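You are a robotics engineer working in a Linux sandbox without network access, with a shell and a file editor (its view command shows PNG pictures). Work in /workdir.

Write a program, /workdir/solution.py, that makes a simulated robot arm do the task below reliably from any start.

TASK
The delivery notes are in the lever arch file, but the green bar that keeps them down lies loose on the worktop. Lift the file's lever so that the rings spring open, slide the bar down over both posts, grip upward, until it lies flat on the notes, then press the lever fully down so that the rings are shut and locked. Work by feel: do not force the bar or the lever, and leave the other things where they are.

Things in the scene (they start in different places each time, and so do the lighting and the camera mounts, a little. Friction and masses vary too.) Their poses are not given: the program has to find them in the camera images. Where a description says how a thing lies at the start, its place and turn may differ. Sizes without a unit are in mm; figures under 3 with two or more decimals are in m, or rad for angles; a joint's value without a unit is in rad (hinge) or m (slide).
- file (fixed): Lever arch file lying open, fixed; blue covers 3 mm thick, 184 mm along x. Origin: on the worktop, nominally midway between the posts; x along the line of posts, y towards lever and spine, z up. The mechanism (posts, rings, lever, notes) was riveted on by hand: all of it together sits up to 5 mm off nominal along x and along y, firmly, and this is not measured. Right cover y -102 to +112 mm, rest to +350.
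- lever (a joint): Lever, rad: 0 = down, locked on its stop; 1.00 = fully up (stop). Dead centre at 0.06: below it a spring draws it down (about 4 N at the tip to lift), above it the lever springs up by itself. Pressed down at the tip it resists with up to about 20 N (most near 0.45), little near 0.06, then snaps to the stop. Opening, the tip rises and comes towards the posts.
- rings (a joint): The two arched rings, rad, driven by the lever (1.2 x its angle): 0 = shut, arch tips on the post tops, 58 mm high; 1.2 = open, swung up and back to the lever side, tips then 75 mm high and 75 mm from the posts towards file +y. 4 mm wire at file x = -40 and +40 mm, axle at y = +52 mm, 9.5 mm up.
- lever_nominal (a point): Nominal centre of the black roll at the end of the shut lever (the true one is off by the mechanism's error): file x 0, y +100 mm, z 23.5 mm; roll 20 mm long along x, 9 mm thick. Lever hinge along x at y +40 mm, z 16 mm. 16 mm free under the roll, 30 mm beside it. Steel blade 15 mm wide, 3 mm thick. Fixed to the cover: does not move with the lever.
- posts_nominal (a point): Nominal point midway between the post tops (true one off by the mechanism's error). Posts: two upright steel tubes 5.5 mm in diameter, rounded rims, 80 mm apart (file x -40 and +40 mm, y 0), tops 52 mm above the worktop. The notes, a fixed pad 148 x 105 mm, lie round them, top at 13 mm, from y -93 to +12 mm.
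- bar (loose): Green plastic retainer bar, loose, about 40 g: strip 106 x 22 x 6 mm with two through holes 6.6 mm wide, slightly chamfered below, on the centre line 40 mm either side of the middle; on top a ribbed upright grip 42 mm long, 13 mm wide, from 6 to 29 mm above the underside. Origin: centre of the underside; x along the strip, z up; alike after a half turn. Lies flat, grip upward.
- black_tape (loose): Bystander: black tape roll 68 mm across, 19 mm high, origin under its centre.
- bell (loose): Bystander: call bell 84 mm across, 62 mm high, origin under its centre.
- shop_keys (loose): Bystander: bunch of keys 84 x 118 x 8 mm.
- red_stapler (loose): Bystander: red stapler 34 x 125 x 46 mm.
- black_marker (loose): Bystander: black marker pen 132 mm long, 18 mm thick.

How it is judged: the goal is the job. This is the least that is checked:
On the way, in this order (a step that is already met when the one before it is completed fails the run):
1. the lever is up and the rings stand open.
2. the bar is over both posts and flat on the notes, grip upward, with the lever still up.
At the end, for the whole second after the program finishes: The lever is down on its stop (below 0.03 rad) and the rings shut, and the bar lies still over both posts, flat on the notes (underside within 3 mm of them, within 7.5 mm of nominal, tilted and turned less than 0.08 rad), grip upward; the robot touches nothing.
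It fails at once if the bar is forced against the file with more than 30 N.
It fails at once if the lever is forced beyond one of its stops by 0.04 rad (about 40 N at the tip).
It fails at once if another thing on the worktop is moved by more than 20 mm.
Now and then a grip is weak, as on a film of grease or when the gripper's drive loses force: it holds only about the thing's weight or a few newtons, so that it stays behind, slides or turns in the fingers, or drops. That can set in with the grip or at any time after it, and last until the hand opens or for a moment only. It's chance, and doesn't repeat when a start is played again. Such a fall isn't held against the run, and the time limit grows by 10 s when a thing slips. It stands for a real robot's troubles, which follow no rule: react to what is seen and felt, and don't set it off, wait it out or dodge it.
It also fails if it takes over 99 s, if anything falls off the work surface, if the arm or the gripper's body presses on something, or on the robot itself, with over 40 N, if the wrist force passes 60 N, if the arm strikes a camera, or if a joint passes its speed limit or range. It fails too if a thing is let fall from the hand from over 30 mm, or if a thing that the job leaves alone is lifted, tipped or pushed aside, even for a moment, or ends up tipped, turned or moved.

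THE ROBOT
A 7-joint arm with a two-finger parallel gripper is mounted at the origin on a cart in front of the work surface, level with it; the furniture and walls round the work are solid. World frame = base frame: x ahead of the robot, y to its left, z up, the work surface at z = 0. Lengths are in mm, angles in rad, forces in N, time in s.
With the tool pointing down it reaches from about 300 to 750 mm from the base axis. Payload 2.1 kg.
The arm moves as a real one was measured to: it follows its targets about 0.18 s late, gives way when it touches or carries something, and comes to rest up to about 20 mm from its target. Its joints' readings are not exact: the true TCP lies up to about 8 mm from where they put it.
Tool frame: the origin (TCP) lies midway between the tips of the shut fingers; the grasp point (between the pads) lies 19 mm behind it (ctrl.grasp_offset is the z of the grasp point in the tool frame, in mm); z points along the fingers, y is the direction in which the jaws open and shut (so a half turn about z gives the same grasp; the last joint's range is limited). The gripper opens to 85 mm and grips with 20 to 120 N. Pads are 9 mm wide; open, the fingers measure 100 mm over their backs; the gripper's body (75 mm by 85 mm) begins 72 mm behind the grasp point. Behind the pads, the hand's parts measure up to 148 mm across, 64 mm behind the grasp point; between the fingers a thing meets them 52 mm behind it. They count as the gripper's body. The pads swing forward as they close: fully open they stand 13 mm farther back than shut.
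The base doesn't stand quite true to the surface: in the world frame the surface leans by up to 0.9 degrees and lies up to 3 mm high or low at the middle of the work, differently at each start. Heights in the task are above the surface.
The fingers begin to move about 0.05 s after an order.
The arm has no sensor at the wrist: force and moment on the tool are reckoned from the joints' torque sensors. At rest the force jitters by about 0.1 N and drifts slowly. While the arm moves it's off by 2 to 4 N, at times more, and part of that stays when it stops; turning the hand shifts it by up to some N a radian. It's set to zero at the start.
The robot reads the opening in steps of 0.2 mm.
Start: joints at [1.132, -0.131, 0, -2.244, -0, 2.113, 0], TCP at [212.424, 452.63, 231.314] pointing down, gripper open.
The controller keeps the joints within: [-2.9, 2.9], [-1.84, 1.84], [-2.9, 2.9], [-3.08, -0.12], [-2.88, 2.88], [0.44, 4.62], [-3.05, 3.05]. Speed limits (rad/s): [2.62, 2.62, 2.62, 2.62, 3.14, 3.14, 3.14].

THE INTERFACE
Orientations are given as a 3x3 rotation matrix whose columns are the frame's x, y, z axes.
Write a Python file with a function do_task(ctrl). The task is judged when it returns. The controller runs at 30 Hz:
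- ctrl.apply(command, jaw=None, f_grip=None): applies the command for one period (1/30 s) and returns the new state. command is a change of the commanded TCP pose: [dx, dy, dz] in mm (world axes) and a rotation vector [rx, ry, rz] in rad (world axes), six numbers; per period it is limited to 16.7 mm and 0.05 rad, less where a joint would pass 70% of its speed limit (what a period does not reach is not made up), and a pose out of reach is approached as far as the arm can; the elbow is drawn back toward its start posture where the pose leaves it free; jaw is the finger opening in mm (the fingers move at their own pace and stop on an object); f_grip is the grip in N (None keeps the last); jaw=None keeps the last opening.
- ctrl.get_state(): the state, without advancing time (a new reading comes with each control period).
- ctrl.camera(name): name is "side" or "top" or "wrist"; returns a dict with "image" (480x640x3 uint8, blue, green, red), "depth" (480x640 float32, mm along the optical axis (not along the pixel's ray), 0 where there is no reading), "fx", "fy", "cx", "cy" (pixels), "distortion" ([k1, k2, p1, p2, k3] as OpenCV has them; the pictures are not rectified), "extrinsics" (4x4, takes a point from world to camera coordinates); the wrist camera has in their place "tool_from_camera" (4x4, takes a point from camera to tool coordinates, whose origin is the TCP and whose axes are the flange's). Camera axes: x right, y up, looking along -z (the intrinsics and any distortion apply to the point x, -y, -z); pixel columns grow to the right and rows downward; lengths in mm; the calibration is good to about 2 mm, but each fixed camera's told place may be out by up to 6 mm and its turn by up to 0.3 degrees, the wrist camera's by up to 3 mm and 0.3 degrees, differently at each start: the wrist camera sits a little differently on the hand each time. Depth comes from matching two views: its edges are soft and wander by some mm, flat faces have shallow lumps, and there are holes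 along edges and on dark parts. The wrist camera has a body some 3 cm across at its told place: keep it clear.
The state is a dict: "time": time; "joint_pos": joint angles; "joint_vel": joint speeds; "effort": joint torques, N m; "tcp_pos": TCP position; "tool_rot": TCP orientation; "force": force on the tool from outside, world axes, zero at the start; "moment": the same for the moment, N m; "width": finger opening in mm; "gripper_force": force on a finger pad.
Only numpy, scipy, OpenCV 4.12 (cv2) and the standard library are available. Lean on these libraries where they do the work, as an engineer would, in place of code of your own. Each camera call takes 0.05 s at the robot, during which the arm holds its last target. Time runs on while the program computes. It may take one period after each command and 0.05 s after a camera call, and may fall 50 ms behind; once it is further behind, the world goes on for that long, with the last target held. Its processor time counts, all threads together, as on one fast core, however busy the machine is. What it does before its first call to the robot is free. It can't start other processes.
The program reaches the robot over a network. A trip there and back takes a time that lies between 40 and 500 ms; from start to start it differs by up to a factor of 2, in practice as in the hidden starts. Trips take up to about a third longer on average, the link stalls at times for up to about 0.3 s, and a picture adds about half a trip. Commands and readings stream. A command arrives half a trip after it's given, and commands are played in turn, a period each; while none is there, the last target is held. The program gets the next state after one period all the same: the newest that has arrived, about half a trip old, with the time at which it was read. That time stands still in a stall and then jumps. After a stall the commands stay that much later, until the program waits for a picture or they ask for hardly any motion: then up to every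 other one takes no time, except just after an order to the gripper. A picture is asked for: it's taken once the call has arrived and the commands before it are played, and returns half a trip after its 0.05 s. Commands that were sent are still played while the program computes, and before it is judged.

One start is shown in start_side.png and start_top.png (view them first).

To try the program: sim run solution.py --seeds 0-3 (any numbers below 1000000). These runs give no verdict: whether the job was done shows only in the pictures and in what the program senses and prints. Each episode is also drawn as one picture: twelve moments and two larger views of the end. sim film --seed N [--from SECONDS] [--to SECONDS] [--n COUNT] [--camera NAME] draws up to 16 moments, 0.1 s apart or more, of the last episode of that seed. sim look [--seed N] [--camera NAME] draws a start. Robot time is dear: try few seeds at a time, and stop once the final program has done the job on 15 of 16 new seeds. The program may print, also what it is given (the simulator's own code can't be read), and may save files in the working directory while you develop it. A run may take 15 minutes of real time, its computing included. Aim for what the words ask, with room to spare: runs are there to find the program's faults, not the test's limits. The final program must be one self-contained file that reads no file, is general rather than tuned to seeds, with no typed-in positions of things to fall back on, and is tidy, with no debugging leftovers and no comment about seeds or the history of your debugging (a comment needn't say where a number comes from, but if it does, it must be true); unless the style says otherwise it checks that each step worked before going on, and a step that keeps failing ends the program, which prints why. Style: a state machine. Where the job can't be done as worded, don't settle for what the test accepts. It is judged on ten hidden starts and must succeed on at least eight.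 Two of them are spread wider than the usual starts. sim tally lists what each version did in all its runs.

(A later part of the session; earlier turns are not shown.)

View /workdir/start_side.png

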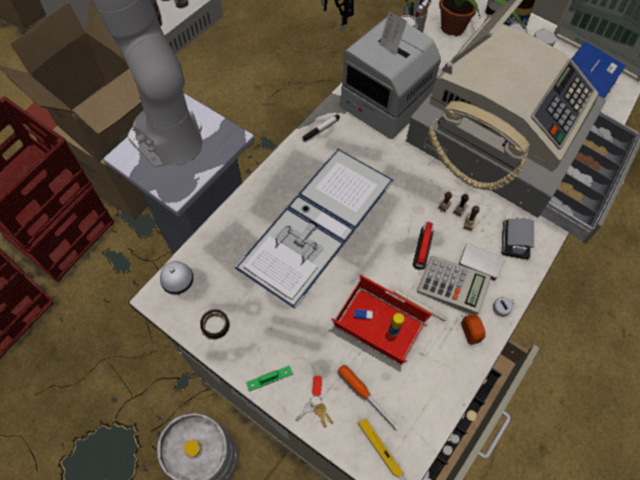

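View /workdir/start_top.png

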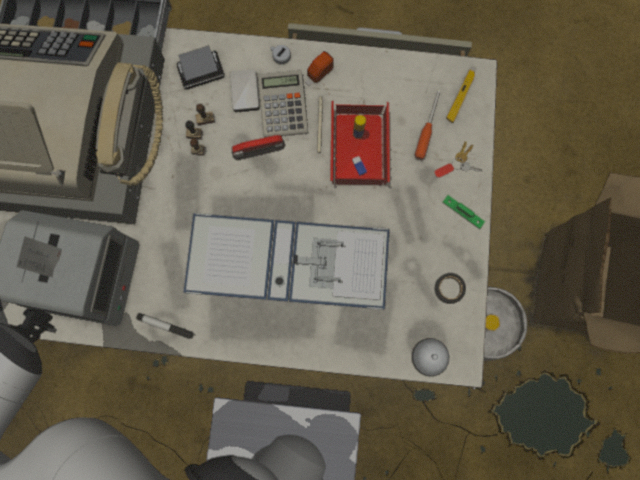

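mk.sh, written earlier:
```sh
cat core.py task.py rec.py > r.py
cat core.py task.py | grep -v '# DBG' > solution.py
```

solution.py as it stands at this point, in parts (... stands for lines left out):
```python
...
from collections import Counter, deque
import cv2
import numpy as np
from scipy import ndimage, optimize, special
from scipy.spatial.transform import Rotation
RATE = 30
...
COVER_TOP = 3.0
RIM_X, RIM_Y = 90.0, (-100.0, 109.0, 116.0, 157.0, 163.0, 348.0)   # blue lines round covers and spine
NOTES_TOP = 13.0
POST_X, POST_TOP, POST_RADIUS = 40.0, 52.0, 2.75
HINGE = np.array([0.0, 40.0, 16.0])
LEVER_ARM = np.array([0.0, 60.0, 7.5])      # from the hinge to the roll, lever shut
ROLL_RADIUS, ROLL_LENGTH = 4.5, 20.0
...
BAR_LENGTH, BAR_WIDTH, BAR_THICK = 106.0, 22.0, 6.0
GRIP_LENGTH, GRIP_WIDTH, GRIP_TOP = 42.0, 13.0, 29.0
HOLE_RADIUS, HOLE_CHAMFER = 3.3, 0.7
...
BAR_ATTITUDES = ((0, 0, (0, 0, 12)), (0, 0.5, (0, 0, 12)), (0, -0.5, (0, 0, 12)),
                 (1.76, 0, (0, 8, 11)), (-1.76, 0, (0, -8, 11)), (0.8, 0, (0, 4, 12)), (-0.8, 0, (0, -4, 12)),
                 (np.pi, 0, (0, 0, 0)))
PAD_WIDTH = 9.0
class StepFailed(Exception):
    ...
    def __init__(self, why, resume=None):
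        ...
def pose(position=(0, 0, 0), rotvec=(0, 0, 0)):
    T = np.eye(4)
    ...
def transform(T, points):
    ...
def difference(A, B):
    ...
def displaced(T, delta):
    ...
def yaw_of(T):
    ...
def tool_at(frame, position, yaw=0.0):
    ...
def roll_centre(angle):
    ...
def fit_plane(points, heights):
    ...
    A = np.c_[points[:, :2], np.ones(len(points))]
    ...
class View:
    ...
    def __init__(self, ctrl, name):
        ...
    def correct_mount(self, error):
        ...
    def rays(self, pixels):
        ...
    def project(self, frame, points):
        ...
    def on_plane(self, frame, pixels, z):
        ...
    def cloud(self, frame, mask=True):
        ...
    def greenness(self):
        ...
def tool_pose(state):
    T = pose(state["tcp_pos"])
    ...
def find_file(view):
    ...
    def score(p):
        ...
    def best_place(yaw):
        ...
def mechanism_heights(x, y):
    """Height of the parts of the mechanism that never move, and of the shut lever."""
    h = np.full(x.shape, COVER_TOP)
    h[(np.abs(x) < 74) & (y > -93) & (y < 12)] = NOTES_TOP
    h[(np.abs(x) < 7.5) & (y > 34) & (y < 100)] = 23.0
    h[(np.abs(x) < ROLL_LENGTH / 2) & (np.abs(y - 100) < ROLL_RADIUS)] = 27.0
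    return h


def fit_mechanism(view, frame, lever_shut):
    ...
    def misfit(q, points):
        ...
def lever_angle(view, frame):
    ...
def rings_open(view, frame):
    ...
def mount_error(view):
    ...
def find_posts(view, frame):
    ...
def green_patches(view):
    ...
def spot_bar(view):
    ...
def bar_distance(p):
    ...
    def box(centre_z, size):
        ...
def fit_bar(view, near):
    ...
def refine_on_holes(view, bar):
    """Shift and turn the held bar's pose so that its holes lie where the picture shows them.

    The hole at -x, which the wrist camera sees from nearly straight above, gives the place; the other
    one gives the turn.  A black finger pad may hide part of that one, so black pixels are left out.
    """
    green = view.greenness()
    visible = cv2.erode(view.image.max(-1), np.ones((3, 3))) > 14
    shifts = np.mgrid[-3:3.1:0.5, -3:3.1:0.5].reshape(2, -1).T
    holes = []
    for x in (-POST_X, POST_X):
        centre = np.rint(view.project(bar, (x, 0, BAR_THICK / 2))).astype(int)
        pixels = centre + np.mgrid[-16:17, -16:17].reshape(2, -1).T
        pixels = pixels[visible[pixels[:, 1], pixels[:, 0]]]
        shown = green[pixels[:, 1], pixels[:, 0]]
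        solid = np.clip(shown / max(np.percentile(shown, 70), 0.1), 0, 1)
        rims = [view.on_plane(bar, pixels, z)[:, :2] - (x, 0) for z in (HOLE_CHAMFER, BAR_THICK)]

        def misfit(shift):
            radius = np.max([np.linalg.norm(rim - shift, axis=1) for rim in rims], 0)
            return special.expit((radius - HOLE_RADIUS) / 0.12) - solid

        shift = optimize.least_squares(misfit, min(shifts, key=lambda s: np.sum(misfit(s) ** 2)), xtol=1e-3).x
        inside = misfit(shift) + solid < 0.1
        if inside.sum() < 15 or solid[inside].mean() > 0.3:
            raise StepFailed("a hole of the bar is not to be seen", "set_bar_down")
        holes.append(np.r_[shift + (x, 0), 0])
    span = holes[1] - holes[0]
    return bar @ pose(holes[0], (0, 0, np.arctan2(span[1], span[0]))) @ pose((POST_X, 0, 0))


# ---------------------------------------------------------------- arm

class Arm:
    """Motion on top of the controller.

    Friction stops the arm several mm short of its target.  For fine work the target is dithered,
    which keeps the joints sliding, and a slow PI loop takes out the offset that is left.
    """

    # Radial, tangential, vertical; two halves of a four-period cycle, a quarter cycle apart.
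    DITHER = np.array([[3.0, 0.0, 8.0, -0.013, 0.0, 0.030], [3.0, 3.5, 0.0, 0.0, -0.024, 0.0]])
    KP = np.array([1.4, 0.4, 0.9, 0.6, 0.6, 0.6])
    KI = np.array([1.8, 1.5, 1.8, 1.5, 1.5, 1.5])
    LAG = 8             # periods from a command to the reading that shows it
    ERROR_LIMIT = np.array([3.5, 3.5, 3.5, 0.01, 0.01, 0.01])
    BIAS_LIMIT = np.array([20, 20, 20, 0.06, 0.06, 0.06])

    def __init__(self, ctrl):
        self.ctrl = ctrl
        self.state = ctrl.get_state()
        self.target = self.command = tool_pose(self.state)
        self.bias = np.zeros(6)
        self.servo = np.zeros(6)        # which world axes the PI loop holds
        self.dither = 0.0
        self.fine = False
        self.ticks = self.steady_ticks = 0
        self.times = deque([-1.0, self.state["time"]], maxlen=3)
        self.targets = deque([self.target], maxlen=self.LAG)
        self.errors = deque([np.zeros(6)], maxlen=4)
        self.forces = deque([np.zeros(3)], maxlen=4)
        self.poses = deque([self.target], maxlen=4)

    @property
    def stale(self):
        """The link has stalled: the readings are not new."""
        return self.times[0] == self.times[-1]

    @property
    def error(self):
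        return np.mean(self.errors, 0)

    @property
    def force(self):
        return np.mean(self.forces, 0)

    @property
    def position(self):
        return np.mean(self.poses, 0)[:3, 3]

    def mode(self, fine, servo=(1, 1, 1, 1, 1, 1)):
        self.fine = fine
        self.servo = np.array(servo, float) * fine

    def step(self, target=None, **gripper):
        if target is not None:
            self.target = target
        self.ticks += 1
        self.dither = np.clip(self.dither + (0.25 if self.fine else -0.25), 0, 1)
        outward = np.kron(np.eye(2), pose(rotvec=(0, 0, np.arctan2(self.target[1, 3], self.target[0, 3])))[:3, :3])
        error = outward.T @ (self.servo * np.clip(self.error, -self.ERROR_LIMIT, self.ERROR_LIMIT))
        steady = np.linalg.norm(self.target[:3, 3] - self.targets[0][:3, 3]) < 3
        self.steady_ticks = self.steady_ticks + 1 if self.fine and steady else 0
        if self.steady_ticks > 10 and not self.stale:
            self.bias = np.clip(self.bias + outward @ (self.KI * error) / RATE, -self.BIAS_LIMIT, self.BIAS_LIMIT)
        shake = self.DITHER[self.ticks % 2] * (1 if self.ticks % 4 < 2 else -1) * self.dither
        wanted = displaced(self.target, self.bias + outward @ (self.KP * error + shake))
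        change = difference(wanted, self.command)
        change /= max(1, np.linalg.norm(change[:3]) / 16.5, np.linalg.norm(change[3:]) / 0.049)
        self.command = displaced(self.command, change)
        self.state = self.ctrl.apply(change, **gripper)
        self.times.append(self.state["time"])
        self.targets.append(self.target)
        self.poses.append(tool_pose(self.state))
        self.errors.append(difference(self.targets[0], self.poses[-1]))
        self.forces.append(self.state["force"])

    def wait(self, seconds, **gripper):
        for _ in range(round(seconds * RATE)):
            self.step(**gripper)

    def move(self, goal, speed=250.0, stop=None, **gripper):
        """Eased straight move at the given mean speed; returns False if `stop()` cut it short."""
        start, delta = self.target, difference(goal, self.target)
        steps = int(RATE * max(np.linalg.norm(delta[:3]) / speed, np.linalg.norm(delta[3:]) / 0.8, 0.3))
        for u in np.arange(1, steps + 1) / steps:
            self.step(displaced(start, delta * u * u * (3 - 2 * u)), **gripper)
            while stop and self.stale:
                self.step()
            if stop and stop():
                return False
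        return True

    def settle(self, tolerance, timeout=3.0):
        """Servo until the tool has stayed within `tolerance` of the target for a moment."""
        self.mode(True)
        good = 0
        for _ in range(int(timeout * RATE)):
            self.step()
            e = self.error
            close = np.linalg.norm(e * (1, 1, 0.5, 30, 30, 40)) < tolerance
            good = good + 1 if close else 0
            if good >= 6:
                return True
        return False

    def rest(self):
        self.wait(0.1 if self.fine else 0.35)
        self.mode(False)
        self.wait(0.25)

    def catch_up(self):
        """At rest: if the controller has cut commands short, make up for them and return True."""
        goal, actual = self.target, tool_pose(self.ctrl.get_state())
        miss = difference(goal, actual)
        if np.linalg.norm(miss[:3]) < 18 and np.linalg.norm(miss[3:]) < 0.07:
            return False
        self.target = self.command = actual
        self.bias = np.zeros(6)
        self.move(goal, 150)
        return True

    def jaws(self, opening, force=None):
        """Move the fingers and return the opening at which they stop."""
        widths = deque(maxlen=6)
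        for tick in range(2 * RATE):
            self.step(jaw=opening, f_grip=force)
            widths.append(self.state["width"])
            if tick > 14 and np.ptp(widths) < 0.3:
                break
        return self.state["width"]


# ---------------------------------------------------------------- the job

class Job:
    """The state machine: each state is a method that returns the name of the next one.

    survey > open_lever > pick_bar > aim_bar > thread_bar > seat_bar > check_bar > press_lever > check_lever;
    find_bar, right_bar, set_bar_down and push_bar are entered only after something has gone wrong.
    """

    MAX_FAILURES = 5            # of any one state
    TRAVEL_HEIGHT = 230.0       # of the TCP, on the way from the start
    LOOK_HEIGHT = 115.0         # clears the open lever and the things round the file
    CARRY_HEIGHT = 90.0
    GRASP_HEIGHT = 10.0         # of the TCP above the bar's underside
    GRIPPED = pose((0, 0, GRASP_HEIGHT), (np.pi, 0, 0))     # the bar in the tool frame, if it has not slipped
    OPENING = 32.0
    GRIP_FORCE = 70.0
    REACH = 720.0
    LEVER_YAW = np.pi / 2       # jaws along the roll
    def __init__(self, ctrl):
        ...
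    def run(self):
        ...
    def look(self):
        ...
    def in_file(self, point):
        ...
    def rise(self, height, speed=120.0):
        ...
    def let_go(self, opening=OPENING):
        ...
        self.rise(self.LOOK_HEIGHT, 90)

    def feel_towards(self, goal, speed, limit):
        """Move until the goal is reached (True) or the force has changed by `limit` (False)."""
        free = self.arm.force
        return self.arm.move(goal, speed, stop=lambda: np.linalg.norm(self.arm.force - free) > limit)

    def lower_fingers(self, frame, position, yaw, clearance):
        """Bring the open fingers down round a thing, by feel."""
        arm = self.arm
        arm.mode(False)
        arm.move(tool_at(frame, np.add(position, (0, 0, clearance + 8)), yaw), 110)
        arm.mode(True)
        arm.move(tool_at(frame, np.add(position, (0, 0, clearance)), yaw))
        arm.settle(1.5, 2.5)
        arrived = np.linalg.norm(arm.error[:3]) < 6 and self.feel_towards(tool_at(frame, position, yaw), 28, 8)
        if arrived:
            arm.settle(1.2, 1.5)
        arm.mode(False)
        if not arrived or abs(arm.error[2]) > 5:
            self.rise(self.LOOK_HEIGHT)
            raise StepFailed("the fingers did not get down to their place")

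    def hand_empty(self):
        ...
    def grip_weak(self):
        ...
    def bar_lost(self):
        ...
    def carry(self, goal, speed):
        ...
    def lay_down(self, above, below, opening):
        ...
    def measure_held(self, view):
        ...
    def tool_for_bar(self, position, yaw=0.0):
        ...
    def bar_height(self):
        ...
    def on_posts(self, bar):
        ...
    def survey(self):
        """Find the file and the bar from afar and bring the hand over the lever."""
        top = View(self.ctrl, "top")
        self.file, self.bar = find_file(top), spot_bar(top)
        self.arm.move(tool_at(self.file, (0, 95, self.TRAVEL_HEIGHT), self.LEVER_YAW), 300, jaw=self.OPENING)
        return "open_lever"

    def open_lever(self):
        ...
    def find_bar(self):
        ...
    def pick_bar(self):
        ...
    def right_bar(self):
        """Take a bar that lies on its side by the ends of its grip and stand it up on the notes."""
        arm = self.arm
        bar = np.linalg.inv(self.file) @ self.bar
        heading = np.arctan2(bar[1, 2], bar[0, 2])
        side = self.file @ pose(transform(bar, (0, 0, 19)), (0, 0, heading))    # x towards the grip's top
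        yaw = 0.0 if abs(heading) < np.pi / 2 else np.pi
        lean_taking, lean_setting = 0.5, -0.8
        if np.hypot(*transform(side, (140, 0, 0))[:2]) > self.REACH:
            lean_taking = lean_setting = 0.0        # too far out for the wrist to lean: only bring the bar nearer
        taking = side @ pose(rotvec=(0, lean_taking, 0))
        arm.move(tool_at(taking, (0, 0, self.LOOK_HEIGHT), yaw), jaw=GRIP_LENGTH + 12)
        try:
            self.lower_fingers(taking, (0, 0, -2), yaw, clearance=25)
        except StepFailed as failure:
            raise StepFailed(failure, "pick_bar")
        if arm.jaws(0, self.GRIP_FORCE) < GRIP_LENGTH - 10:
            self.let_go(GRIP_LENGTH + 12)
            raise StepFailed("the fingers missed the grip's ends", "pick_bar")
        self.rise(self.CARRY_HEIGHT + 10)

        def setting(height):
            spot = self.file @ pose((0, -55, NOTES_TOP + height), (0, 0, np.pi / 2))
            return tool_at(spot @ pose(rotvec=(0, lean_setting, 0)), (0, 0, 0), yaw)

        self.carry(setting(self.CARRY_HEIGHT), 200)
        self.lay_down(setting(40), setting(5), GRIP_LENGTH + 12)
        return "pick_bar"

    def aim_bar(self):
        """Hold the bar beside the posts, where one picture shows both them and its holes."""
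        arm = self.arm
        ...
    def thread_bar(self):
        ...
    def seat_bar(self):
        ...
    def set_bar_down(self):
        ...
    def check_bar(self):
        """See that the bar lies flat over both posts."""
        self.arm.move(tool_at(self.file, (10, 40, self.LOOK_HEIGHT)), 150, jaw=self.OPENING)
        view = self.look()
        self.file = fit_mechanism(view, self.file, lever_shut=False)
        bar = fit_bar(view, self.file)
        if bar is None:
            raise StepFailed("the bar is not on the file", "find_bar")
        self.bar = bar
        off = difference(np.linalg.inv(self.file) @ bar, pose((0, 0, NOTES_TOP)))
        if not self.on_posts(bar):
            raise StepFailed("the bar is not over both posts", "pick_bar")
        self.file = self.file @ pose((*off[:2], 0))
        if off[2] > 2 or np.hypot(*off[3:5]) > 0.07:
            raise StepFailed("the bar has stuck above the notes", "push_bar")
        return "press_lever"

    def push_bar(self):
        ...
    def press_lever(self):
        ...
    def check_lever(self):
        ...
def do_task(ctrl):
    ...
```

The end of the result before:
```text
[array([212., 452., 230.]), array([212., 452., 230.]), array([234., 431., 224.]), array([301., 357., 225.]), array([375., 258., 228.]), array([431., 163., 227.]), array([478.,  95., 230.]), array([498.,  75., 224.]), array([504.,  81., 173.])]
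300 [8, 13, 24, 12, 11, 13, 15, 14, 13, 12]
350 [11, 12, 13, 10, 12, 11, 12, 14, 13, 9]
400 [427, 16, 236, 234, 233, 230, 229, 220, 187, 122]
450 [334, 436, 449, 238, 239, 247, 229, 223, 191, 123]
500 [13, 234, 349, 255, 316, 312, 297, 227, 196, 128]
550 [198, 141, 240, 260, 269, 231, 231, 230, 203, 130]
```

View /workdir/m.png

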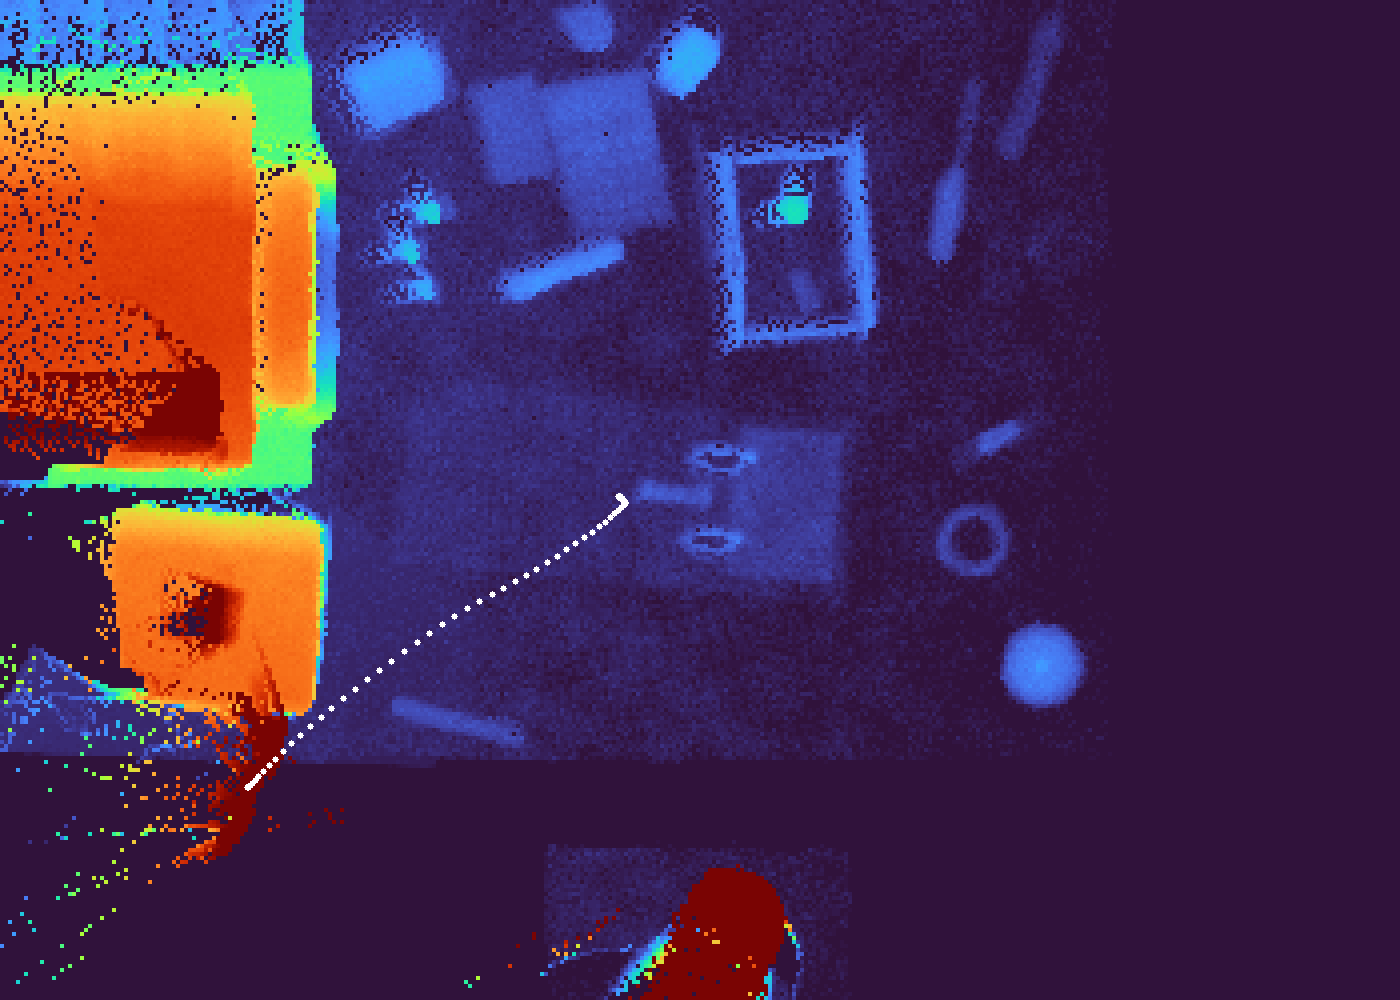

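```bash
cd /workdir; python3 - <<'E'
def rp(a,b):
    global s
    assert a in s,a
    s=s.replace(a,b)
s=open('task.py').read()
rp("TRAVEL_HEIGHT = 230.0       # of the TCP, on the way from the start","TRAVEL_HEIGHT = 290.0       # of the TCP; clears the machines beside the start pose")
rp('''spot_bar(top)
''','''spot_bar(top)
        self.rise(self.TRAVEL_HEIGHT)
''')
rp('''        self.carry(setting(self.CARRY_HEIGHT), 200)
''','''        self.carry(tool_at(self.file, (0, -55, NOTES_TOP + self.CARRY_HEIGHT)), 200)
        self.carry(setting(self.CARRY_HEIGHT), 200)
''')
rp('''        try:
            self.lower_fingers(taking, (0, 0, -2), yaw, clearance=25)
        except StepFailed as failure:
            raise StepFailed(failure, "pick_bar")
''','''        self.lower_fingers(taking, (0, 0, -2), yaw, clearance=25, retry="pick_bar")
''')
rp("position, yaw, clearance):","position, yaw, clearance, retry=None):")
rp('get down to their place")','get down to their place", retry)')
rp('''        self.file = self.file @ pose((*off[:2], 0))
''','''        self.file = self.file @ pose((*off[:2], 0))     # the bar marks the posts better than the notes' edges do
''')
open('task.py','w').write(s)
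s=open('core.py').read()
rp("    # Radial, tangential, vertical; two halves of a four-period cycle, a quarter cycle apart.","    # Shift and turn about the radial, tangential and vertical axes.  The dither's cycle lasts four\n    # periods: the first row, the second row, then both again with the opposite sign.")
rp('''    """Height of the parts of the mechanism that never move, and of the shut lever."""''','''    """Height of the cover, the notes and the shut lever over the file's plane."""''')
open('core.py','w').write(s)
E
sh mk.sh; cat solution.py; awk 'length>120' solution.py
```

```text
"""Open a lever arch file, put the retainer bar over its posts and lock it again.

Units are mm, rad, N and s.  Poses are 4x4 matrices.
"""
from collections import Counter, deque

import cv2
import numpy as np
from scipy import ndimage, optimize, special
from scipy.spatial.transform import Rotation

RATE = 30

# The file, in its own frame.
COVER_TOP = 3.0
RIM_X, RIM_Y = 90.0, (-100.0, 109.0, 116.0, 157.0, 163.0, 348.0)   # blue lines round covers and spine
NOTES_TOP = 13.0
POST_X, POST_TOP, POST_RADIUS = 40.0, 52.0, 2.75
HINGE = np.array([0.0, 40.0, 16.0])
LEVER_ARM = np.array([0.0, 60.0, 7.5])      # from the hinge to the roll, lever shut
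ROLL_RADIUS, ROLL_LENGTH = 4.5, 20.0

# The bar, in its own frame.
BAR_LENGTH, BAR_WIDTH, BAR_THICK = 106.0, 22.0, 6.0
GRIP_LENGTH, GRIP_WIDTH, GRIP_TOP = 42.0, 13.0, 29.0
HOLE_RADIUS, HOLE_CHAMFER = 3.3, 0.7
# Ways it may lie or hang: roll, pitch and the middle of what is then seen from above.
BAR_ATTITUDES = ((0, 0, (0, 0, 12)), (0, 0.5, (0, 0, 12)), (0, -0.5, (0, 0, 12)),
                 (1.76, 0, (0, 8, 11)), (-1.76, 0, (0, -8, 11)), (0.8, 0, (0, 4, 12)), (-0.8, 0, (0, -4, 12)),
                 (np.pi, 0, (0, 0, 0)))

PAD_WIDTH = 9.0


class StepFailed(Exception):
    """A step did not work; `resume` names the state to try next (None: the same one)."""

    def __init__(self, why, resume=None):
        super().__init__(why)
        self.resume = resume


# ---------------------------------------------------------------- geometry

def pose(position=(0, 0, 0), rotvec=(0, 0, 0)):
    T = np.eye(4)
    T[:3, :3] = Rotation.from_rotvec(rotvec).as_matrix()
    T[:3, 3] = position
    return T


def transform(T, points):
    return np.asarray(points, float) @ T[:3, :3].T + T[:3, 3]


def difference(A, B):
    """Shift and rotation vector, in world axes, that take pose B to pose A."""
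    return np.r_[A[:3, 3] - B[:3, 3], Rotation.from_matrix(A[:3, :3] @ B[:3, :3].T).as_rotvec()]


def displaced(T, delta):
    moved = pose(T[:3, 3] + delta[:3], delta[3:])
    moved[:3, :3] = moved[:3, :3] @ T[:3, :3]
    return moved


def yaw_of(T):
    return np.arctan2(T[1, 0], T[0, 0])


def tool_at(frame, position, yaw=0.0):
    """Tool pose pointing down at a position given in `frame`, turned by `yaw` in it."""
    return frame @ pose(position, (0, 0, yaw)) @ pose(rotvec=(np.pi, 0, 0))


def roll_centre(angle):
    return HINGE + Rotation.from_rotvec([angle, 0, 0]).apply(LEVER_ARM)


def fit_plane(points, heights):
    """Robust fit of heights = a x + b y + c; returns the pose that lays z = 0 on it."""
    A = np.c_[points[:, :2], np.ones(len(points))]
    residual = heights - np.median(heights)
    for band in (4.0, 2.5, 1.5, 1.2):
        near = np.abs(residual) < band
        a, b, c = np.linalg.lstsq(A[near], heights[near], rcond=None)[0]
        residual = heights - A @ (a, b, c)
    return pose((0, 0, c), (np.arctan(b), -np.arctan(a), 0))


# ---------------------------------------------------------------- cameras

class View:
    """One picture together with the camera's pose in the world."""

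    _rays = {}

    def __init__(self, ctrl, name):
        shot = ctrl.camera(name)
        state = ctrl.get_state()
        self.tool = tool_pose(state)
        self.image, self.depth = shot["image"], shot["depth"]
        self.K = np.array([[shot["fx"], 0, shot["cx"]], [0, shot["fy"], shot["cy"]], [0, 0, 1]])
        self.distortion = np.asarray(shot["distortion"], float)
        if name == "wrist":
            camera = self.tool @ shot["tool_from_camera"]
        else:
            camera = np.linalg.inv(shot["extrinsics"])
        self.camera = camera @ np.diag([1.0, -1, -1, 1])      # OpenCV's axes
        if name not in self._rays:
            rows, columns = np.indices(self.depth.shape, dtype=np.float32)
            self._rays[name] = self.rays(np.dstack([columns, rows])).reshape(*self.depth.shape, 3)
        self.pixel_rays = self._rays[name]

    def correct_mount(self, error):
        """Take out a shift, in the tool frame, by which the wrist camera sees things."""
        self.camera = pose(-self.tool[:3, :3] @ error) @ self.camera

    def rays(self, pixels):
        flat = cv2.undistortPoints(np.float32(pixels).reshape(-1, 1, 2), self.K, self.distortion)
        return cv2.convertPointsToHomogeneous(flat)[:, 0]

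    def project(self, frame, points):
        p = transform(np.linalg.inv(self.camera) @ frame, points)
        xy = p[..., :2] / p[..., 2:]
        k1, k2 = self.distortion[:2]
        r2 = (xy ** 2).sum(-1, keepdims=True)
        return np.float32(xy * (1 + k1 * r2 + k2 * r2 ** 2) * np.diag(self.K)[:2] + self.K[:2, 2])

    def on_plane(self, frame, pixels, z):
        """Where the pixels' rays meet the plane at height z of `frame`."""
        T = np.linalg.inv(frame) @ self.camera
        rays = self.rays(pixels) @ T[:3, :3].T
        return T[:3, 3] + rays * ((z - T[2, 3]) / rays[:, 2:])

    def cloud(self, frame, mask=True):
        valid = (self.depth > 0) & mask
        return transform(np.linalg.inv(frame) @ self.camera, self.pixel_rays[valid] * self.depth[valid, None])

    def greenness(self):
        b, g, r = cv2.split(np.float32(self.image))
        return (g - np.maximum(b, r)) / (b + g + r + 20)


def tool_pose(state):
    T = pose(state["tcp_pos"])
    T[:3, :3] = state["tool_rot"]
    return T


def find_file(view):
    """Rough pose of the file: the pattern of blue rims matched in a fixed camera's picture."""
    cell, corner = 3.0, np.array([100.0, -700.0])
    x, y = np.meshgrid(corner[0] + cell * np.arange(290), corner[1] + cell * np.arange(470))
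    b, g, r = cv2.split(np.float32(view.image))
    blue = (b - r) / (b + g + r + 30)
    white = np.median(blue[g >= np.percentile(g, 80)])
    blue = cv2.morphologyEx(np.maximum(blue, white), cv2.MORPH_TOPHAT, np.ones((7, 7)))
    blue = cv2.remap(np.minimum(blue, 0.15), view.project(np.eye(4), np.dstack([x, y, 0 * x + COVER_TOP])),
                     None, cv2.INTER_LINEAR)
    blue = cv2.GaussianBlur(blue, (0, 0), 1.0)
    rim = np.array([(u, v, 0) for v in RIM_Y for u in np.arange(-RIM_X, RIM_X, 4)]
                   + [(u, v, 0) for u in (-RIM_X, RIM_X) for v in np.arange(RIM_Y[0], RIM_Y[-1], 4)])

    def score(p):
        cells = (transform(pose((p[0], p[1], 0), (0, 0, p[2] / 200)), rim)[:, :2] - corner) / cell
        return ndimage.map_coordinates(blue, cells.T[::-1], order=1).mean()

    def best_place(yaw):
        cells = transform(pose(rotvec=(0, 0, yaw)), rim)[:, :2] / (2 * cell)
        low = np.floor(cells.min(0))
        index = np.rint(cells - low).astype(int)
        template = np.zeros(index.max(0)[::-1] + 1, np.float32)
        np.add.at(template, (index[:, 1], index[:, 0]), 1)
        _, value, _, at = cv2.minMaxLoc(cv2.matchTemplate(coarse, template, cv2.TM_CCORR))
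        return value, *(corner + 2 * cell * (at - low)), yaw * 200

    coarse = cv2.pyrDown(blue)
    guesses = sorted(map(best_place, np.radians(np.arange(-180, 180, 3))), reverse=True)[:4]
    fit = min((optimize.minimize(lambda p: -score(p), guess[1:], method="Nelder-Mead",
                                 options={"initial_simplex": guess[1:] + 3 * np.eye(4, 3), "xatol": 0.2})
               for guess in guesses), key=lambda f: f.fun)
    if -fit.fun < 0.02:
        raise StepFailed("the file is not to be seen")
    return pose((fit.x[0], fit.x[1], 0), (0, 0, fit.x[2] / 200))


def mechanism_heights(x, y):
    """Height of the cover, the notes and the shut lever over the file's plane."""
    h = np.full(x.shape, COVER_TOP)
    h[(np.abs(x) < 74) & (y > -93) & (y < 12)] = NOTES_TOP
    h[(np.abs(x) < 7.5) & (y > 34) & (y < 100)] = 23.0
    h[(np.abs(x) < ROLL_LENGTH / 2) & (np.abs(y - 100) < ROLL_RADIUS)] = 27.0
    return h


def fit_mechanism(view, frame, lever_shut):
    """Refine `frame` on the wrist camera's depth, so that its origin lies between the real posts."""
    p = view.cloud(frame)[::7]
    p = p[(np.abs(p[:, 0]) < 85) & (p[:, 1] > -80) & (p[:, 1] < 150) & (p[:, 2] < 30)]
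    on_notes = (np.abs(p[:, 0]) < 62) & (p[:, 1] < -2)
    on_cover = (p[:, 1] > 78) | ((p[:, 1] > 26) & (np.abs(p[:, 0]) > 66))
    if on_notes.sum() + on_cover.sum() < 500:
        raise StepFailed("too little of the file is in view")
    flat = on_notes | on_cover
    frame = frame @ fit_plane(p[flat], (p[:, 2] - np.where(on_notes, NOTES_TOP, COVER_TOP))[flat])

    p = view.cloud(frame)[::3]
    p = p[(np.abs(p[:, 0]) < 95) & (p[:, 1] > -60) & (p[:, 1] < (125 if lever_shut else 28)) & (p[:, 2] < 32)]
    x, y = np.meshgrid(np.arange(-130.0, 130, 0.5), np.arange(-100.0, 160, 0.5))
    model = cv2.GaussianBlur(mechanism_heights(x, y), (0, 0), 2)

    def misfit(q, points):
        local = transform(np.linalg.inv(pose((q[0], q[1], 0), (0, 0, q[2] / 100))), points)
        return ndimage.map_coordinates(model, [2 * (local[:, 1] + 100), 2 * (local[:, 0] + 130)], order=1) - local[:, 2]

    few = p[::10]
    start = min(((u, v, 0.0) for u in range(-24, 25, 4) for v in range(-24, 25, 4)),
                key=lambda q: np.minimum(np.abs(misfit(q, few)), 6).sum())
    fit = optimize.least_squares(misfit, start, args=(p[::2],), loss="soft_l1", xtol=1e-3, ftol=1e-5)
    if np.mean(np.abs(fit.fun) < 3) < 0.75:
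        raise StepFailed("the mechanism does not look as it should")
    return frame @ pose((fit.x[0], fit.x[1], 0), (0, 0, fit.x[2] / 100))


def lever_angle(view, frame):
    """Angle of the lever, from the depth readings on its blade."""
    p = view.cloud(frame) - HINGE
    reach = np.hypot(p[:, 1], p[:, 2])
    p = p[(np.abs(p[:, 0]) < 5) & (reach > 30) & (reach < 54) & (p[:, 1] > 0) & (p[:, 2] > -2)]
    if len(p) < 30:
        raise StepFailed("the lever is not to be seen")
    return np.median(np.arctan2(p[:, 2], p[:, 1]) - 3.0 / np.hypot(p[:, 1], p[:, 2])) \
        - np.arctan2(LEVER_ARM[2], LEVER_ARM[1])


def rings_open(view, frame):
    """True if nothing stands where the shut arches would be."""
    p = view.cloud(frame)
    return np.count_nonzero((np.abs(np.abs(p[:, 0]) - POST_X) < 4) & (np.abs(p[:, 1] - 20) < 10)
                            & (np.abs(p[:, 2] - 55) < 8)) < 40


def mount_error(view):
    """How far the wrist camera sees the open fingertips from where they are, in the tool frame."""
    p = view.cloud(view.tool)
    p = p[(np.abs(p[:, 0] + 3) < 7) & (np.abs(p[:, 1]) < 40) & (np.abs(p[:, 2] + 14) < 7)]
    fingers = p[p[:, 1] > 0], p[p[:, 1] < 0]
    if min(map(len, fingers)) < 30:
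        return np.zeros(3)
    front = np.mean([np.percentile(finger[:, 0], 30) for finger in fingers])
    middle = np.mean([np.median(finger[finger[:, 0] < front + 1, 1]) for finger in fingers])
    return np.clip([front + PAD_WIDTH / 2, middle, 0], -4, 4)


def find_posts(view, frame):
    """Refine `frame` on the two post tops: depth finds them, their round outlines place them."""
    cloud = view.cloud(frame)
    cloud = cloud[np.abs(cloud[:, 2] - POST_TOP) < 3]
    shade = np.log(np.float32(cv2.cvtColor(view.image, cv2.COLOR_BGR2GRAY)) + 10)
    turn = np.linspace(0, 2 * np.pi, 40, endpoint=False)
    circle = np.c_[np.cos(turn), np.sin(turn), 0 * turn]
    shifts = np.mgrid[-1.5:1.51:0.075, -1.5:1.51:0.075, 0:1].reshape(3, -1).T
    tops = []
    for x in (-POST_X, POST_X):
        top = cloud[np.hypot(cloud[:, 0] - x, cloud[:, 1]) < 10]
        if len(top) < 25:
            raise StepFailed("a post is not to be seen")
        centres = np.r_[np.median(top[:, :2], 0), POST_TOP - 0.5] + shifts
        inner, outer = (cv2.remap(shade, view.project(frame, centres[:, None] + radius * circle), None,
                                  cv2.INTER_LINEAR) for radius in (POST_RADIUS - 0.3, POST_RADIUS + 0.3))
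        tops.append(centres[np.argmax(np.sqrt(np.abs(inner - outer)).sum(1))])
    span = tops[1] - tops[0]
    if abs(np.linalg.norm(span) - 2 * POST_X) > 2:
        raise StepFailed("the posts were not seen clearly")
    return frame @ pose(np.mean(tops, 0) * (1, 1, 0), (0, 0, np.arctan2(span[1], span[0])))


def green_patches(view):
    count, labels, stats, _ = cv2.connectedComponentsWithStats(np.uint8(view.greenness() > 0.1))
    return [labels == i for i in range(1, count) if stats[i, cv2.CC_STAT_AREA] > 40]


def spot_bar(view):
    """Rough pose of the bar, from its outline in a fixed camera's picture; None if it is not there."""
    best, least = None, 50.0
    for patch in green_patches(view):
        cloud = view.cloud(np.eye(4), patch)
        if len(cloud) < 10 or not -15 < np.median(cloud[:, 2]) < 90:
            continue
        outline = view.on_plane(np.eye(4), cv2.findNonZero(np.uint8(patch)), np.median(cloud[:, 2]))
        centre, size, degrees = cv2.minAreaRect(np.float32(outline[:, :2]))
        misfit = abs(max(size) - BAR_LENGTH) + abs(min(size) - BAR_WIDTH)
        if misfit < least:
            best, least = pose((*centre, 0), (0, 0, np.radians(degrees + 90 * (size[0] < size[1])))), misfit
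    return best


def bar_distance(p):
    """Signed distance from points in the bar's frame to its surface."""
    def box(centre_z, size):
        d = np.abs(p - (0, 0, centre_z)) - np.divide(size, 2)
        return np.linalg.norm(np.maximum(d, 0), axis=1) + np.minimum(d.max(1), 0)
    return np.minimum(box(BAR_THICK / 2, (BAR_LENGTH, BAR_WIDTH, BAR_THICK)),
                      box(GRIP_TOP / 2, (GRIP_LENGTH, GRIP_WIDTH, GRIP_TOP)))


def fit_bar(view, near):
    """Pose of the bar, in any attitude, from the green depth readings round the pose `near`.

    Its x axis points the way that of `near` does.  None if no bar is seen there.
    """
    green = cv2.erode(np.uint8(view.greenness() > 0.1), np.ones((2, 2))) > 0
    p = view.cloud(near, green)
    p = p[np.linalg.norm(p, axis=1) < 100]
    if len(p) < 400:
        return None
    p = p[::len(p) // 400]
    axis = np.linalg.svd(p - p.mean(0), full_matrices=False)[2][0]
    yaw = np.arctan(axis[1] / axis[0])
    along = p @ (np.cos(yaw), np.sin(yaw), 0)
    middle = p.mean(0) + (np.percentile(along, (1, 99)).mean() - along.mean()) * np.array([np.cos(yaw), np.sin(yaw), 0])
    best = None
    for roll, pitch, seen in BAR_ATTITUDES:
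        start = pose(middle, (0, 0, yaw)) @ pose(rotvec=(roll, pitch, 0)) @ pose(np.negative(seen))
        local = transform(np.linalg.inv(start), p)
        fit = optimize.least_squares(lambda q: bar_distance(transform(pose(q[:3], q[3:] / 40), local)),
                                     np.zeros(6), loss="cauchy", f_scale=0.7, ftol=1e-3, max_nfev=30)
        share = np.mean(np.abs(fit.fun) < 1.2)
        if best is None or share > best[0]:
            best = share, near @ start @ np.linalg.inv(pose(fit.x[:3], fit.x[3:] / 40))
        if share > 0.8:
            break
    return best[1] if best[0] > 0.7 else None


def refine_on_holes(view, bar):
    """Shift and turn the held bar's pose so that its holes lie where the picture shows them.

    The hole at -x, which the wrist camera sees from nearly straight above, gives the place; the other
< truncated lines 341-579 >
...f lower_fingers(self, frame, position, yaw, clearance, retry=None):
        """Bring the open fingers down round a thing, by feel."""
        arm = self.arm
        arm.mode(False)
        arm.move(tool_at(frame, np.add(position, (0, 0, clearance + 8)), yaw), 110)
        arm.mode(True)
        arm.move(tool_at(frame, np.add(position, (0, 0, clearance)), yaw))
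        arm.settle(1.5, 2.5)
        arrived = np.linalg.norm(arm.error[:3]) < 6 and self.feel_towards(tool_at(frame, position, yaw), 28, 8)
        if arrived:
            arm.settle(1.2, 1.5)
        arm.mode(False)
        if not arrived or abs(arm.error[2]) > 5:
            self.rise(self.LOOK_HEIGHT)
            raise StepFailed("the fingers did not get down to their place", retry)

    def hand_empty(self):
        return self.arm.state["width"] < GRIP_WIDTH / 3

    def grip_weak(self):
        return self.arm.state["gripper_force"] < self.GRIP_FORCE / 2

    def bar_lost(self):
        """The failure to raise when the bar has left the hand: it will be looked for right below."""
        self.bar = tool_pose(self.arm.state) @ self.GRIPPED
        self.arm.wait(0.1, jaw=self.OPENING)
        return StepFailed("the bar has left the hand", "pick_bar")

    def carry(self, goal, speed):
        if not self.arm.move(goal, speed, stop=self.hand_empty):
            raise self.bar_lost()

    def lay_down(self, above, below, opening):
        """Lower the held bar until the notes are felt, somewhere between two tool poses, and let go."""
        self.arm.mode(True, servo=(1, 1, 0, 1, 1, 1))
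        self.feel_towards(above, 50, 9)
        self.feel_towards(below, 18, 5)
        self.arm.wait(0.3)
        self.bar = self.file @ pose(self.in_file(self.arm.position))
        self.let_go(opening)

    def measure_held(self, view):
        """Find the bar in the hand and make sure that it has not slipped."""
        bar = None if self.hand_empty() else fit_bar(view, view.tool @ self.GRIPPED)
        if bar is None or np.linalg.norm(bar[:3, 3] - view.tool[:3, 3]) > 50:
            raise self.bar_lost()
        self.held = np.linalg.inv(view.tool) @ bar
        slip = difference(self.held, self.GRIPPED)
        if np.linalg.norm(slip[:3]) > 6 or np.linalg.norm(slip[3:]) > 0.1:
            raise StepFailed("the bar has slipped in the fingers", "set_bar_down")
        if self.grip_weak():
            raise StepFailed("the grip has gone weak", "set_bar_down")
        bar = bar @ pose(rotvec=(-slip[3], 0, 0))       # the pads fix the roll better than the depth shows it
        self.held = np.linalg.inv(view.tool) @ refine_on_holes(view, bar)

    def tool_for_bar(self, position, yaw=0.0):
        return self.file @ pose(position, (0, 0, yaw)) @ np.linalg.inv(self.held)

    def bar_height(self):
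        """Height of the held bar's underside."""
        return self.in_file(transform(np.mean(self.arm.poses, 0), self.held[:3, 3]))[2]

    def on_posts(self, bar):
        off = difference(np.linalg.inv(self.file) @ bar, np.eye(4))
        return np.hypot(*off[:2]) < 8 and off[2] < POST_TOP - BAR_THICK and abs(off[5]) < 0.1

    # -- states

    def survey(self):
        """Find the file and the bar from afar and bring the hand over the lever."""
        top = View(self.ctrl, "top")
        self.file, self.bar = find_file(top), spot_bar(top)
        self.rise(self.TRAVEL_HEIGHT)
        self.arm.move(tool_at(self.file, (0, 95, self.TRAVEL_HEIGHT), self.LEVER_YAW), 300, jaw=self.OPENING)
        return "open_lever"

    def open_lever(self):
        """Pinch the roll by its ends, lift it over the dead centre and let it spring up."""
        arm = self.arm
        arm.move(tool_at(self.file, (0, 95, self.LOOK_HEIGHT), self.LEVER_YAW), 200, jaw=self.OPENING)
        view = self.look()
        if not self.lever_tried or not rings_open(view, self.file):
            self.file = fit_mechanism(view, self.file, lever_shut=True)
            self.lever_tried = True
            self.lower_fingers(self.file, roll_centre(0) - (0, 0, 7), self.LEVER_YAW, clearance=22)
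            if arm.jaws(0, 60) > ROLL_LENGTH / 2:
                start, free = self.in_file(arm.position)[2], arm.force
                arm.move(tool_at(self.file, roll_centre(0.5) - (0, 0, 7), self.LEVER_YAW), 16,
                         stop=lambda: self.in_file(arm.position)[2] > start + 9
                         or np.linalg.norm(arm.force - free) > 15)
                arm.wait(0.2)
            self.let_go()
            view = self.look()
        if lever_angle(view, self.file) < 0.85 or not rings_open(view, self.file):
            raise StepFailed("the lever did not spring up")
        return "find_bar" if self.bar is None else "pick_bar"

    def find_bar(self):
        """Look for the bar with the fixed cameras, the arm out of their way."""
        self.rise(self.LOOK_HEIGHT)
        self.arm.move(tool_at(self.file, (-80, 200, self.TRAVEL_HEIGHT)), 300, jaw=self.OPENING)
        self.arm.rest()
        for camera in ("top", "side"):
            self.bar = spot_bar(View(self.ctrl, camera))
            if self.bar is not None:
                return "pick_bar"
        raise StepFailed("the bar is not to be seen")

    def pick_bar(self):
        """Take the bar by its grip."""
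        arm = self.arm
        self.rise(self.LOOK_HEIGHT)
        turn = (yaw_of(self.bar) - yaw_of(self.file) + np.pi / 2) % np.pi - np.pi / 2
        over = self.file @ pose(self.in_file(self.bar[:3, 3]) * (1, 1, 0), (0, 0, turn))
        arm.move(tool_at(over, (15, 0, self.LOOK_HEIGHT)), jaw=self.OPENING)
        bar = fit_bar(self.look(), over)
        if bar is None:
            raise StepFailed("the bar is not where it was thought to be", "find_bar")
        self.bar = bar
        if np.linalg.norm(difference(bar, over) * (1, 1, 0, 0, 0, 100)) > 30:
            raise StepFailed("the bar needs another look from right above")
        tilt = np.arccos(min(1.0, bar[:3, 2] @ self.file[:3, 2]))
        if tilt > 2.3:
            raise StepFailed("the bar lies upside down")
        if tilt > 0.8:
            return "right_bar"
        if self.on_posts(bar):
            return "check_bar"
        if tilt < 0.08:
            bar = self.file @ pose(self.in_file(bar[:3, 3]), (0, 0, yaw_of(np.linalg.inv(self.file) @ bar)))
        self.lower_fingers(bar, (0, 0, self.GRASP_HEIGHT), 0, clearance=30)
        if not GRIP_WIDTH / 3 < arm.jaws(0, self.GRIP_FORCE) < GRIP_WIDTH + 2:
            self.let_go()
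            raise StepFailed("the fingers missed the grip")
        gripped_at = arm.target
        lift = self.CARRY_HEIGHT - self.in_file(gripped_at[:3, 3])[2]
        if not arm.move(pose(lift * self.file[:3, 2]) @ gripped_at, 80, stop=self.grip_weak):
            if not self.hand_empty():
                self.feel_towards(gripped_at, 60, 8)
            self.let_go()
            raise StepFailed("the grip has gone weak")
        return "aim_bar"

    def right_bar(self):
        """Take a bar that lies on its side by the ends of its grip and stand it up on the notes."""
        arm = self.arm
        bar = np.linalg.inv(self.file) @ self.bar
        heading = np.arctan2(bar[1, 2], bar[0, 2])
        side = self.file @ pose(transform(bar, (0, 0, 19)), (0, 0, heading))    # x towards the grip's top
        yaw = 0.0 if abs(heading) < np.pi / 2 else np.pi
        lean_taking, lean_setting = 0.5, -0.8
        if np.hypot(*transform(side, (140, 0, 0))[:2]) > self.REACH:
            lean_taking = lean_setting = 0.0        # too far out for the wrist to lean: only bring the bar nearer
        taking = side @ pose(rotvec=(0, lean_taking, 0))
        arm.move(tool_at(taking, (0, 0, self.LOOK_HEIGHT), yaw), jaw=GRIP_LENGTH + 12)
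        self.lower_fingers(taking, (0, 0, -2), yaw, clearance=25, retry="pick_bar")
        if arm.jaws(0, self.GRIP_FORCE) < GRIP_LENGTH - 10:
            self.let_go(GRIP_LENGTH + 12)
            raise StepFailed("the fingers missed the grip's ends", "pick_bar")
        self.rise(self.CARRY_HEIGHT + 10)

        def setting(height):
            spot = self.file @ pose((0, -55, NOTES_TOP + height), (0, 0, np.pi / 2))
            return tool_at(spot @ pose(rotvec=(0, lean_setting, 0)), (0, 0, 0), yaw)

        self.carry(tool_at(self.file, (0, -55, NOTES_TOP + self.CARRY_HEIGHT)), 200)
        self.carry(setting(self.CARRY_HEIGHT), 200)
        self.lay_down(setting(40), setting(5), GRIP_LENGTH + 12)
        return "pick_bar"

    def aim_bar(self):
        """Hold the bar beside the posts, where one picture shows both them and its holes."""
        arm = self.arm
        self.carry(tool_at(self.file, (52, -24, self.CARRY_HEIGHT)), 200)
        arm.mode(True)
        self.carry(tool_at(self.file, (52, -24, POST_TOP + self.GRASP_HEIGHT + 15)), 50)
        arm.settle(2.0, 1.5)
        view = self.look()
        self.measure_held(view)
        self.file = find_posts(view, fit_mechanism(view, self.file, lever_shut=False))
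        return "thread_bar"

    def thread_bar(self):
        """Ease the holes onto the posts; if they sit up on the rims, circle under a light push."""
        arm = self.arm
        arm.mode(True)
        self.carry(self.tool_for_bar((0, 0, POST_TOP + 14)), 55)
        self.carry(self.tool_for_bar((0, 0, POST_TOP + 6)), 15)
        self.measure_held(self.look())
        height = POST_TOP + 4
        arm.step(self.tool_for_bar((0, 0, height)))
        arm.settle(0.4, 3.5)
        free, blocked = arm.force, 0.0
        arm.mode(True, servo=(1, 1, 0, 1, 1, 1))
        for _ in range(9 * RATE):
            if self.hand_empty():
                raise self.bar_lost()
            push, reached = (arm.force - free)[2], self.bar_height()
            if reached < POST_TOP - 8:
                return "seat_bar"
            if not arm.stale:
                height = max(height - np.clip(6 - push, -6, 6) * 1.2 / RATE, reached - 16)
                if reached > POST_TOP - 3 and reached - height > 9:
                    blocked += 1 / RATE
            radius, phase = min(0.8 * blocked, 3.0), 4.0 * blocked
            arm.step(self.tool_for_bar((1.5 * radius * np.cos(phase), radius * np.sin(phase), height),
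                                       0.006 * radius * np.sin(0.6 * phase)))
        self.rise(self.CARRY_HEIGHT, 50)
        raise StepFailed("the holes did not find the posts", "aim_bar")

    def seat_bar(self):
        """Slide the bar down to the notes, the posts guiding it, and let go."""
        arm = self.arm
        free = arm.force
        arm.mode(True, servo=(0, 0, 0, 1, 1, 0))
        height = self.in_file((arm.target @ self.held)[:3, 3])[2]
        for _ in range(6 * RATE):
            if self.hand_empty():
                raise self.bar_lost()
            push, reached = (arm.force - free)[2], self.bar_height()
            if reached < NOTES_TOP + 2.5 and (push > 3.5 or reached < NOTES_TOP - 2):
                break
            if not arm.stale:
                height -= np.clip(10 - push, -6, 6) / 6 * np.clip(height - NOTES_TOP, 10, 20) / RATE
            arm.step(self.tool_for_bar((0, 0, height)))
        arm.move(self.tool_for_bar((0, 0, self.bar_height())))
        if self.bar_height() > NOTES_TOP + 15:
            self.rise(self.CARRY_HEIGHT, 30)
            raise StepFailed("the bar jams on the posts", "aim_bar")
        self.let_go()
        return "check_bar"

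    def set_bar_down(self):
        """Lay a bar that sits badly in the fingers on the notes, to grip it anew."""
        self.rise(self.CARRY_HEIGHT + 15)
        level = self.tool_for_bar((0, -50, 0))
        upright = tool_at(self.file, (0, -50, self.GRASP_HEIGHT))
        lean = difference(level, upright)
        place = displaced(upright, lean * min(1.0, 0.5 / max(np.linalg.norm(lean[3:]), 1e-6)))
        self.carry(pose((0, 0, self.CARRY_HEIGHT)) @ place, 120)
        self.lay_down(pose((0, 0, NOTES_TOP + 20)) @ place, pose((0, 0, NOTES_TOP - 10)) @ place, self.OPENING)
        return "pick_bar"

    def check_bar(self):
        """See that the bar lies flat over both posts."""
        self.arm.move(tool_at(self.file, (10, 40, self.LOOK_HEIGHT)), 150, jaw=self.OPENING)
        view = self.look()
        self.file = fit_mechanism(view, self.file, lever_shut=False)
        bar = fit_bar(view, self.file)
        if bar is None:
            raise StepFailed("the bar is not on the file", "find_bar")
        self.bar = bar
        off = difference(np.linalg.inv(self.file) @ bar, pose((0, 0, NOTES_TOP)))
        if not self.on_posts(bar):
            raise StepFailed("the bar is not over both posts", "pick_bar")
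        self.file = self.file @ pose((*off[:2], 0))     # the bar marks the posts better than the notes' edges do
        if off[2] > 2 or np.hypot(*off[3:5]) > 0.07:
            raise StepFailed("the bar has stuck above the notes", "push_bar")
        return "press_lever"

    def push_bar(self):
        """Push a bar that has stuck on the posts down by its grip."""
        arm = self.arm
        top = self.in_file(self.bar[:3, 3])[2] + GRIP_TOP
        arm.move(tool_at(self.file, (0, 0, top + 18)), 100, jaw=0)
        arm.settle(1.5, 2.0)
        arm.mode(True, servo=(1, 1, 0, 1, 1, 1))
        self.feel_towards(tool_at(self.file, (0, 0, NOTES_TOP + GRIP_TOP - 20)), 15, 10)
        arm.wait(0.4)
        self.rise(self.LOOK_HEIGHT, 90)
        return "check_bar"

    def press_lever(self):
        """Press the roll down with the fingertips, following it along its arc as it gives."""
        arm = self.arm
        arc = np.array([roll_centre(angle) + (0, -2, ROLL_RADIUS) for angle in np.linspace(0, 1, 21)])
        bottom, height = arc[0, 2], arc[-1, 2] + 7
        arm.move(tool_at(self.file, arc[-1] + (0, 0, 18)), 100, jaw=3, f_grip=100)
        arm.mode(True)
        arm.move(tool_at(self.file, (0, arc[-1, 1], height)), 30)
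        arm.settle(1.2, 2.0)
        free, down = arm.force, 0
        arm.mode(True, servo=(1, 0, 0, 1, 1, 1))
        for _ in range(10 * RATE):
            push, reached = (arm.force - free)[2], self.in_file(arm.position)[2]
            down += reached < bottom + 3.5
            if down > 3 and (push > 8 or reached < bottom - 4) or down > RATE:
                break
            if not arm.stale:
                height -= np.clip(28 - push, -8, 8) / 8 * np.clip(0.6 * (reached - bottom - 14), 5, 20) / RATE
            arm.step(tool_at(self.file, (0, np.interp(reached - 2, arc[:, 2], arc[:, 1]), height)))
        self.rise(self.LOOK_HEIGHT, 90)
        return "check_lever"

    def check_lever(self):
        """See that the lever is down and the rings are shut."""
        self.arm.move(tool_at(self.file, (10, 50, self.LOOK_HEIGHT)), 150, jaw=self.OPENING)
        view = self.look()
        angle = lever_angle(view, self.file)
        if angle > 0.06 or rings_open(view, self.file):
            raise StepFailed("the lever is not locked", "press_lever")
        return "done"


def do_task(ctrl):
    Job(ctrl).run()
```

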